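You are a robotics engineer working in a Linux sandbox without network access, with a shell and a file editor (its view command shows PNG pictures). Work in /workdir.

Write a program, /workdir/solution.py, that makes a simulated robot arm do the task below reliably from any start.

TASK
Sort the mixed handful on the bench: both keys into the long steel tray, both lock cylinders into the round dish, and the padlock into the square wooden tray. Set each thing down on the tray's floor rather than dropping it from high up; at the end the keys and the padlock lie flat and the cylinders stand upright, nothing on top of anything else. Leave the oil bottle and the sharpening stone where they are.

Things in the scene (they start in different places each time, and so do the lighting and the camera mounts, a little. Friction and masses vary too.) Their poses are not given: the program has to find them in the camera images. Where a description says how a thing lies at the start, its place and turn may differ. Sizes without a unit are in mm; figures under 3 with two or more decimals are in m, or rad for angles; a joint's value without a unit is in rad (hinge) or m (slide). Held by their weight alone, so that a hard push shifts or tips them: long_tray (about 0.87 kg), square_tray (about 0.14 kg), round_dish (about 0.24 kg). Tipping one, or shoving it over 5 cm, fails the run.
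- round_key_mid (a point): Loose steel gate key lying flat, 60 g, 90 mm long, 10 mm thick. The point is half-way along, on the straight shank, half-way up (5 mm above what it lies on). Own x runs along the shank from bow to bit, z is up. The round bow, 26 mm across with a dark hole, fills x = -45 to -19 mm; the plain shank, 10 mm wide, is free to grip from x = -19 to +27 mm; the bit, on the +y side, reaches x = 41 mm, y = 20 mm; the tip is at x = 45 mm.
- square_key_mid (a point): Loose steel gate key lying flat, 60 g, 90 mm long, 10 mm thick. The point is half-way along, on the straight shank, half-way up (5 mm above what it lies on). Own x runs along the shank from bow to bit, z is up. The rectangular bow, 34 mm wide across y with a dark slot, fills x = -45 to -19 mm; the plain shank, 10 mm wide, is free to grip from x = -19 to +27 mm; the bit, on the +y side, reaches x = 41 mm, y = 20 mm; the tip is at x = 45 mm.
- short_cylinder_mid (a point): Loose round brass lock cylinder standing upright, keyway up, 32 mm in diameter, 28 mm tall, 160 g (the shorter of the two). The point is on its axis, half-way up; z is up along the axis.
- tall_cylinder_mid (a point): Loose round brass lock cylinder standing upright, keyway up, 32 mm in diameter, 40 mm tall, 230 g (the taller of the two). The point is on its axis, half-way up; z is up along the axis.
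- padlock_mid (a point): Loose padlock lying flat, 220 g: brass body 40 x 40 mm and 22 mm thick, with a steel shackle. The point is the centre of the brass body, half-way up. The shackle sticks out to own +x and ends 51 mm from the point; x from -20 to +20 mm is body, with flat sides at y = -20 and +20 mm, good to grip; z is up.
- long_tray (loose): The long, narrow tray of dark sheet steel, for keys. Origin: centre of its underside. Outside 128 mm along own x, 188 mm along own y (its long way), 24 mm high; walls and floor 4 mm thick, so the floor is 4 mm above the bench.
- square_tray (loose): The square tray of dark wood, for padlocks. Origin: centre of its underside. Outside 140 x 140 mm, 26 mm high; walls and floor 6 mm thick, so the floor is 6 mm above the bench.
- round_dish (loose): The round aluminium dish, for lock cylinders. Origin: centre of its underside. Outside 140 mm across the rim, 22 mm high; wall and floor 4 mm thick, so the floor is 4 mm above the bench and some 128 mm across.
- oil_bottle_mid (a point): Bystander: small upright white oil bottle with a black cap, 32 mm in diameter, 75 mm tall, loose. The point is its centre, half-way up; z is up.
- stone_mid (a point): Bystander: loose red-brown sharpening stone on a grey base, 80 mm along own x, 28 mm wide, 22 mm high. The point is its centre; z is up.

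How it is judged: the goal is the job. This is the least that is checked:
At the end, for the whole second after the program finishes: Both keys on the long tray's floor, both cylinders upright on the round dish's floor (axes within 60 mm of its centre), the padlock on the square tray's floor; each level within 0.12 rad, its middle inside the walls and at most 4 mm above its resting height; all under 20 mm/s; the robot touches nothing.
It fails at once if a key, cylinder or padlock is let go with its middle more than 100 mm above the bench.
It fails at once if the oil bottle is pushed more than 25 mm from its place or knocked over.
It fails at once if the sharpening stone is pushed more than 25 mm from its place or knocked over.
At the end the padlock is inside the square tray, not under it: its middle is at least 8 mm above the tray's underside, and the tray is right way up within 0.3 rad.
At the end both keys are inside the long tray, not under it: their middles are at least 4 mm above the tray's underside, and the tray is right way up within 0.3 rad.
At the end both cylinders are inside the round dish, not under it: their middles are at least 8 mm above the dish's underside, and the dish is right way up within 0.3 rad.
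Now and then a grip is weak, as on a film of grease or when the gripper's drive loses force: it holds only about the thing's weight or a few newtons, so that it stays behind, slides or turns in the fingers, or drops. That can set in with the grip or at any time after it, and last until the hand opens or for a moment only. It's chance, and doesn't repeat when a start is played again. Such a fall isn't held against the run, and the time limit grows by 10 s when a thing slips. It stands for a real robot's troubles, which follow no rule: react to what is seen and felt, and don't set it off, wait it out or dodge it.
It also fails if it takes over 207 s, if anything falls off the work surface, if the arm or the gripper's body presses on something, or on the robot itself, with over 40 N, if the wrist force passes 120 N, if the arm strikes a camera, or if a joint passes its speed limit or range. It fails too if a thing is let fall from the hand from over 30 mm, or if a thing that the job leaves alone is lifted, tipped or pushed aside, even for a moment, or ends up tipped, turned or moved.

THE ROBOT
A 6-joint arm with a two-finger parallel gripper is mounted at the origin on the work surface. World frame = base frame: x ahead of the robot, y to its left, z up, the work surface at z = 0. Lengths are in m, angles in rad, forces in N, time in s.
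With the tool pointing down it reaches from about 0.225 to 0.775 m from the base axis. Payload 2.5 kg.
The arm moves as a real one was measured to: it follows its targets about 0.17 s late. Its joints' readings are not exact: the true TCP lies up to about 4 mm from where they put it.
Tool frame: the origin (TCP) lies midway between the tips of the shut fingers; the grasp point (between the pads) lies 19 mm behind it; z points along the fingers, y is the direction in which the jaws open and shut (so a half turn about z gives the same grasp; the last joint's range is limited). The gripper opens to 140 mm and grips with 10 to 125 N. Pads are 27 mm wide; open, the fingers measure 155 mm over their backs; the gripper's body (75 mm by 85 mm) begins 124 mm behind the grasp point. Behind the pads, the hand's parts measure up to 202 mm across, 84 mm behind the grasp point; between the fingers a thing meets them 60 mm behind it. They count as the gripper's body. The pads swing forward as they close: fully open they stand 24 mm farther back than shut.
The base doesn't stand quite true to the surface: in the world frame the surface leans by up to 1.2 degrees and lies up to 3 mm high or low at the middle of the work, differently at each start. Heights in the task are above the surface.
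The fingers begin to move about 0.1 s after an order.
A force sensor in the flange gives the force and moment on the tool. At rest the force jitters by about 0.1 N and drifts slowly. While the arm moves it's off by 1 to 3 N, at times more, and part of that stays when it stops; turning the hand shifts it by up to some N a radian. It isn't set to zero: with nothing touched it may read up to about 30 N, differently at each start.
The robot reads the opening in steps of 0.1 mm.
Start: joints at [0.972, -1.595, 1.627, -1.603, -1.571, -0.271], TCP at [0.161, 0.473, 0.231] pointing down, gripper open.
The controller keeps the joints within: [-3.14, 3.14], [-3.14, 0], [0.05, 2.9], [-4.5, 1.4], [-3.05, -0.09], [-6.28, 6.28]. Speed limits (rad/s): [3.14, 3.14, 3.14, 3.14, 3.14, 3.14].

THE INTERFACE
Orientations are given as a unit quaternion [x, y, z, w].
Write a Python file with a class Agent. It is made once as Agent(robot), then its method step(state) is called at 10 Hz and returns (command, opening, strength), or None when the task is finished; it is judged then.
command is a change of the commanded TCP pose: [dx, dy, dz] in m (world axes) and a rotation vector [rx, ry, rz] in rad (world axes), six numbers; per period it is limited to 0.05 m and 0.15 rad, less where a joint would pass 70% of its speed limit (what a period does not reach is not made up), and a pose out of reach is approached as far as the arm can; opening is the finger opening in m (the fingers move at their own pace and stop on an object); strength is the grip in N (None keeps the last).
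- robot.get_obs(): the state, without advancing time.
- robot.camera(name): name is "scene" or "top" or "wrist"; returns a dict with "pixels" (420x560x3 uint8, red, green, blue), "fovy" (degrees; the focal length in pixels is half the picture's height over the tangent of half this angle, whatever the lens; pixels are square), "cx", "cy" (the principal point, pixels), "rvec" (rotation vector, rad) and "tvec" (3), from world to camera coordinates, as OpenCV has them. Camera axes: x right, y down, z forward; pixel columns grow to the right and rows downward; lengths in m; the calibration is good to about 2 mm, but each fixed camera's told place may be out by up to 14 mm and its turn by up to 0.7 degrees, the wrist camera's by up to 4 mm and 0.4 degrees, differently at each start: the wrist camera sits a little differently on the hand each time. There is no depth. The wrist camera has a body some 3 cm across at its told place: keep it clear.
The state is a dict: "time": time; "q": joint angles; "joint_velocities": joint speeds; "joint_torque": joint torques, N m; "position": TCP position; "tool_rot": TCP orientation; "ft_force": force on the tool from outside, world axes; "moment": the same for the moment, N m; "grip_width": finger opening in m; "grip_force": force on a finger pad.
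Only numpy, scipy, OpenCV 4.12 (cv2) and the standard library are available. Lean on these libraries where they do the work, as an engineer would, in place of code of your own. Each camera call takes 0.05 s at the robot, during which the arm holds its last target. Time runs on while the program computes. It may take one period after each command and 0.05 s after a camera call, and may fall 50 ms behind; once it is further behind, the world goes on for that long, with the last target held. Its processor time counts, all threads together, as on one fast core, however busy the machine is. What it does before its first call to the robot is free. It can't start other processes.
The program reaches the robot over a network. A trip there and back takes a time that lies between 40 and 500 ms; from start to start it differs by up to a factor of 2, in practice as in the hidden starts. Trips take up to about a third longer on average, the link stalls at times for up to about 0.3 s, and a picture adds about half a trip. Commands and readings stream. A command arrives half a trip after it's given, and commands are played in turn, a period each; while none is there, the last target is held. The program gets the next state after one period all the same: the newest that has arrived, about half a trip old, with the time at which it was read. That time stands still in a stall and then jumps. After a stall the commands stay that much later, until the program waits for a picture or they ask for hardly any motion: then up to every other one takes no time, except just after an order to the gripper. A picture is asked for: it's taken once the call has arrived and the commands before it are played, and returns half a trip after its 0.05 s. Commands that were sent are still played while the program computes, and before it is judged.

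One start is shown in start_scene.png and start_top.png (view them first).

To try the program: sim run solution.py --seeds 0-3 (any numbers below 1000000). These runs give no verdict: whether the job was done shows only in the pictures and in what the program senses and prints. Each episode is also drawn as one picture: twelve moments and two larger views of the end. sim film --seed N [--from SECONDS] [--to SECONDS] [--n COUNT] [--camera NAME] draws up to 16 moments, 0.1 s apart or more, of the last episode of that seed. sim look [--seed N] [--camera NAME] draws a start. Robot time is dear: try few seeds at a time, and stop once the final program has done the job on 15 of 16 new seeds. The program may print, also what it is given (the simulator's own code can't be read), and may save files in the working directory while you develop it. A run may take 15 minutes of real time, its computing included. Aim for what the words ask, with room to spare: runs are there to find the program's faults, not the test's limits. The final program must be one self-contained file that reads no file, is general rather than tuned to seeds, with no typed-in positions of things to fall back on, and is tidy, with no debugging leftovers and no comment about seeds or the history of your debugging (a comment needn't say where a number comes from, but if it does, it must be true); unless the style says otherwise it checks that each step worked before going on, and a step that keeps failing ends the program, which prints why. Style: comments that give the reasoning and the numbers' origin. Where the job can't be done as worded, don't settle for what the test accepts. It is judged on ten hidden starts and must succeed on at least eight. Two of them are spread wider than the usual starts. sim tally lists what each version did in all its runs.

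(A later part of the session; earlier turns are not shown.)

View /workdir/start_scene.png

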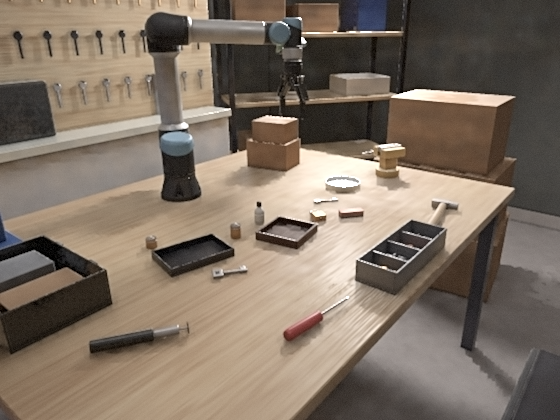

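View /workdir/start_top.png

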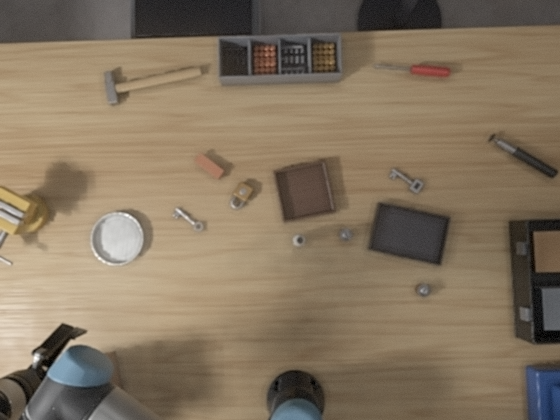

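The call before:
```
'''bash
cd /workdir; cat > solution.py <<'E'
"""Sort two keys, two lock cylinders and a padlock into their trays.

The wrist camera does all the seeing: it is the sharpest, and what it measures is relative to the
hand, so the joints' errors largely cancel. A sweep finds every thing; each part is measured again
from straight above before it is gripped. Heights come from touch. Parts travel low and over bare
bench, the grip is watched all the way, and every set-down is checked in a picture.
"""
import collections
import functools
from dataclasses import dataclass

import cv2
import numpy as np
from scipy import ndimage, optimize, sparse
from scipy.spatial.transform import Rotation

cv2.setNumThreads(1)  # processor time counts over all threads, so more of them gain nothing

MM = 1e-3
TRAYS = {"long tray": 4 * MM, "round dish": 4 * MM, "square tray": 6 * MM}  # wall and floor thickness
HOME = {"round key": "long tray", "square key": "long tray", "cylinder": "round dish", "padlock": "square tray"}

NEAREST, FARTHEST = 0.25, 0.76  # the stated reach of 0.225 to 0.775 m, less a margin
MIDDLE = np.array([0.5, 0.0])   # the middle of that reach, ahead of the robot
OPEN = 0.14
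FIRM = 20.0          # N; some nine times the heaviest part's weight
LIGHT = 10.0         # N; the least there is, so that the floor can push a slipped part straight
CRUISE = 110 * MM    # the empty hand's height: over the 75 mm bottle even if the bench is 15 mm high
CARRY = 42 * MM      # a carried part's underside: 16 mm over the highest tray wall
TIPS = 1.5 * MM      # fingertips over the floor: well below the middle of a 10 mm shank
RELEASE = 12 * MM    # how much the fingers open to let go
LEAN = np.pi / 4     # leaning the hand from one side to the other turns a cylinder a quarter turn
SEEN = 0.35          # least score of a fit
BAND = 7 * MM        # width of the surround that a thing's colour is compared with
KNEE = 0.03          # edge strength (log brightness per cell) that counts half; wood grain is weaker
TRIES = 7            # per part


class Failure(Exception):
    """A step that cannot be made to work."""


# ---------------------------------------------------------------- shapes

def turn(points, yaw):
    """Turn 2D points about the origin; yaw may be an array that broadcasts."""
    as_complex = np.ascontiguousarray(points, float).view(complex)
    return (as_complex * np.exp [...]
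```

```text
seed 0: ran (179.09 s, 2.61 s of it while the program computed)
  peaks (forces smoothed over 0.04 s; joint_speed as a share of its limit): {'wrist_N': 47.0, 'joint_speed': 0.65}
  printed:
    /workdir/data/r_1799222801_20932
     26.0 s  the cylinder is slipping: setting it down
     50.3 s  laid down, keyway towards 4.87
     52.8 s  a cylinder lies on its side: taking it to a clearing
     67.2 s  a cylinder lies on its side: taking it to a clearing
     81.2 s  standing the cylinder up
    114.9 s  the cylinder is in the round dish
    142.1 s  laid down, keyway towards 4.58
    145.3 s  standing the cylinder up
    177.0 s  the cylinder is in the round dish
    177.0 s  all five parts are sorted
seed 1: ran (187.25 s, 2.12 s of it while the program computed)
  peaks (forces smoothed over 0.04 s; joint_speed as a share of its limit): {'wrist_N': 31.46, 'joint_speed': 0.51}
  printed:
    /workdir/data/r_1799222801_20933
     53.8 s  laid down, keyway towards 2.06
     56.4 s  standing the cylinder up
     93.8 s  the cylinder is in the round dish
    123.3 s  laid down, keyway towards 4.33
    125.8 s  a cylinder lies on its side: taking it to a clearing
    132.6 s  no firm grip on the cylinder
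    134.9 s  a cylinder lies on its side: taking it to a clearing
    140.7 s  no firm grip on the cylinder
    142.8 s  a cylinder lies on its side: taking it to a clearing
    148.5 s  no firm grip on the cylinder
    150.7 s  standing the cylinder up
    184.8 s  the cylinder is in the round dish
    184.8 s  all five parts are sorted
seed 0 drawn, picture: /workdir/pics/film_21_0.png
seed 1 drawn, picture: /workdir/pics/film_21_1.png
2 run
data/r_1799222801_20933.txt
 12.5    pic 5 saw square tray [ 617.17 -362.35] moved [-0.93  0.28] yaw -0.04 scores 0:0.76
 14.5    pic 6 saw round dish [694.93 -61.04] moved [ 1.77 -1.42] yaw 0.00 scores 0:0.79
 17.0    pic 7 saw long tray [480.41 391.59] moved [0.09 0.  ] yaw 0.23 scores 0:0.83
 19.0    pic 8 saw cylinder [377.93 196.46] moved [ 0.42 -2.5 ] yaw 0.00 scores 0:0.79 1:0.34 2:0.29 3:0.26
 27.6    bench at [0.38 0.2 ] 2.1 (pred 0.0 margin 11.0)
 34.7    bench at [0.3  0.16] 3.2 (pred 2.1 margin 3.6)
 53.8    >> laid down, keyway towards 2.06
 54.7    pic 9 saw cylinder [302.18 159.64] moved [ 2.18 -0.36] yaw 5.22 scores 3:0.41 2:0.37 1:0.32 0:0.17
 56.4    pic 10 saw cylinder [299.31 162.03] moved [-2.86  2.39] yaw 1.94 scores 2:0.37 3:0.34 1:0.31 0:0.13
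 56.4    >> standing the cylinder up
 75.2    pic 11 saw cylinder [299.92 158.95] moved [ 0.61 -3.08] yaw 0.00 scores 0:0.79 1:0.47 2:0.30 3:0.28
 76.8    pic 12 saw cylinder [298.5  160.39] moved [-1.42  1.44] yaw 0.00 scores 0:0.80 1:0.36 2:0.31 3:0.29
 82.0    bench at [0.3  0.16] 3.2 (pred 3.1 margin 1.9)
 91.5    bench at [ 0.7  -0.09] -1.7 (pred -0.8 margin 9.7)
 93.8    pic 13 saw round dish [697.16 -58.66] moved [2.23 2.37] yaw 0.00 scores 0:0.83
 93.8    pic 13 saw cylinder [700.27 -87.13] moved [ 1.34 -2.1 ] yaw 4.89 scores 1:0.44 0:0.38 0:0.33 1:0.31 2:0.25
 93.8    >> the cylinder is in the round dish
 95.8    pic 14 saw cylinder [493.02 -81.5 ] moved [0.96 4.95] yaw 0.00 scores 0:0.78 1:0.34 2:0.30 3:0.24
100.9    bench at [ 0.49 -0.08] 0.7 (pred 0.7 margin 3.1)
107.2    bench at [ 0.4  -0.16] 2.1 (pred 1.8 margin 2.9)
123.3    >> laid down, keyway towards 4.33
124.2    pic 15 saw cylinder [ 398.49 -158.78] moved [-1.51  1.22] yaw 4.32 scores 3:0.44 2:0.40 0:0.38 1:0.28
125.8    pic 16 saw cylinder [ 406.4 -162.2] moved [ 7.91 -3.43] yaw 5.91 scores 2:0.44 3:0.43 1:0.29 0:0.14
125.8    >> a cylinder lies on its side: taking it to a clearing
131.7    bench at [ 0.41 -0.16] 1.8 (pred 1.9 margin 1.9)
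132.6    >> no firm grip on the cylinder
134.9    pic 17 saw cylinder [ 406.44 -156.66] moved [0.04 5.55] yaw 5.88 scores 2:0.44 3:0.43 1:0.28 0:0.13
134.9    >> a cylinder lies on its side: taking it to a clearing
139.7    bench at [ 0.41 -0.16] 1.8 (pred 1.9 margin 1.6)
140.7    >> no firm grip on the cylinder
142.8    pic 18 saw cylinder [ 408.83 -152.12] moved [2.4  4.53] yaw 5.87 scores 2:0.44 3:0.42 1:0.27 0:0.13
142.8    >> a cylinder lies on its side: taking it to a clearing
147.5    bench at [ 0.41 -0.15] 1.8 (pred 1.8 margin 1.5)
148.5    >> no firm grip on the cylinder
150.7    pic 19 saw cylinder [ 402.79 -147.28] moved [-6.04  4.84] yaw 4.31 scores 3:0.44 2:0.43 1:0.27 0:0.13
150.7    >> standing the cylinder up
169.5    pic 20 saw cylinder [ 408.78 -139.7 ] moved [5.99 7.58] yaw 0.00 scores 0:0.77 1:0.62 3:0.29 2:0.29
171.2    pic 21 saw cylinder [ 407.3  -141.24] moved [-1.48 -1.54] yaw 0.00 scores 0:0.79 1:0.35 2:0.28 3:0.21
175.8    bench at [ 0.41 -0.14] 2.0 (pred 1.8 margin 1.5)
182.2    bench at [ 0.71 -0.04] -2.0 (pred -1.8 margin 2.0)
184.8    pic 22 saw round dish [697.61 -58.67] moved [ 0.44 -0.01] yaw 0.00 scores 0:0.82
184.8    pic 22 saw cylinder [711.25 -38.  ] moved [2.09 0.66] yaw 3.98 scores 1:0.49 0:0.37 2:0.31 0:0.28 3:0.26
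184.8    pic 22 saw cylinder [699.37 -87.03] moved [-0.9  0.1] yaw 3.73 scores 1:0.46 0:0.36 0:0.34 3:0.34 1:0.32
184.8    >> the cylinder is in the round dish
184.8    >> all five parts are sorted
data/r_1799222801_20932.txt
 12.2    pic 5 saw long tray [ 643.56 -256.52] moved [1.16 0.04] yaw 2.90 scores 0:0.88
 14.2    pic 6 saw round dish [604.1   37.09] moved [ 0.05 -0.65] yaw 0.00 scores 0:0.83
 16.1    pic 7 saw square tray [527.4  331.43] moved [1.42 0.04] yaw 0.12 scores 0:0.84
 17.9    pic 8 saw cylinder [446.9 109. ] moved [ 1.   -1.33] yaw 0.00 scores 0:0.83 1:0.50 2:0.28 3:0.28
 23.5    bench at [0.45 0.11] 4.1 (pred 0.0 margin 9.4)
 26.0    >> the cylinder is slipping: setting it down
 50.3    >> laid down, keyway towards 4.87
 51.2    pic 9 saw cylinder [414.13  82.39] moved [-1.81  0.21] yaw 4.87 scores 3:0.42 2:0.35 1:0.35 0:0.17
 52.8    pic 10 saw cylinder [411.93  83.28] moved [-2.2   0.89] yaw 3.16 scores 3:0.40 2:0.36 1:0.22 0:0.14
 52.8    >> a cylinder lies on its side: taking it to a clearing
 58.5    bench at [0.41 0.08] 4.0 (pred 4.0 margin 2.6)
 65.1    bench at [0.39 0.06] 3.7 (pred 3.9 margin 2.3)
 67.2    pic 11 saw cylinder [386.81  55.75] moved [-3.19 -4.25] yaw 3.22 scores 3:0.41 2:0.39 1:0.28 0:0.18
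 67.2    >> a cylinder lies on its side: taking it to a clearing
 72.9    bench at [0.39 0.06] 3.6 (pred 3.7 margin 1.9)
 78.9    bench at [0.39 0.06] 3.6 (pred 3.7 margin 1.6)
 81.2    pic 12 saw cylinder [391.17  53.62] moved [ 1.17 -6.38] yaw 1.86 scores 2:0.43 3:0.40 1:0.27 0:0.16
 81.2    >> standing the cylinder up
100.0    pic 13 saw cylinder [389.5   53.76] moved [-1.67  0.14] yaw 0.00 scores 0:0.79 1:0.55 2:0.29 3:0.20
101.6    pic 14 saw cylinder [391.45  51.26] moved [ 1.95 -2.5 ] yaw 0.00 scores 0:0.84 1:0.46 2:0.31 3:0.30
106.0    bench at [0.39 0.05] 3.3 (pred 3.6 margin 1.6)
112.5    bench at [0.61 0.01] 3.6 (pred 3.2 margin 5.8)
114.9    pic 15 saw round dish [604.05  36.66] moved [-0.05 -0.43] yaw 0.00 scores 0:0.81
114.9    pic 15 saw cylinder [607.01  16.44] moved [-1.09  3.35] yaw 1.74 scores 1:0.58 1:0.52 0:0.41 0:0.36 3:0.30
114.9    >> the cylinder is in the round dish
116.7    pic 16 saw cylinder [474.11 -61.2 ] moved [ 1.8  -0.14] yaw 0.00 scores 0:0.79 1:0.37 2:0.31 3:0.28
121.4    bench at [ 0.47 -0.06] 2.3 (pred 2.8 margin 2.7)
127.2    bench at [ 0.45 -0.06] 2.5 (pred 2.4 margin 1.9)
142.1    >> laid down, keyway towards 4.58
142.9    pic 17 saw cylinder [447.3  -61.03] moved [-2.7  -1.03] yaw 6.10 scores 2:0.39 3:0.39 1:0.31 0:0.12
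145.3    pic 18 saw cylinder [449.57 -61.56] moved [ 2.27 -0.53] yaw 4.54 scores 3:0.45 2:0.43 1:0.32 0:0.12
145.3    >> standing the cylinder up
163.3    pic 19 saw cylinder [450.15 -57.99] moved [0.58 3.58] yaw 0.00 scores 0:0.77 1:0.59 3:0.33 2:0.27
164.9    pic 20 saw cylinder [451.08 -57.6 ] moved [0.93 0.39] yaw 0.00 scores 0:0.80 1:0.43 2:0.31 3:0.28
169.1    bench at [ 0.45 -0.06] 2.3 (pred 2.5 margin 1.7)
174.9    bench at [0.61 0.06] 4.2 (pred 4.0 margin 2.1)
177.0    pic 21 saw round dish [604.07  36.84] moved [0.02 0.17] yaw 0.00 scores 0:0.80
177.0    pic 21 saw cylinder [607.82  16.81] moved [0.81 0.37] yaw 1.41 scores 1:0.57 1:0.51 0:0.35 0:0.31 2:0.30
177.0    pic 21 saw cylinder [611.06  64.06] moved [-0.99 -0.61] yaw 1.21 scores 1:0.50 1:0.36 0:0.32 0:0.31 3:0.30
177.0    >> the cylinder is in the round dish
177.0    >> all five parts are sorted
```

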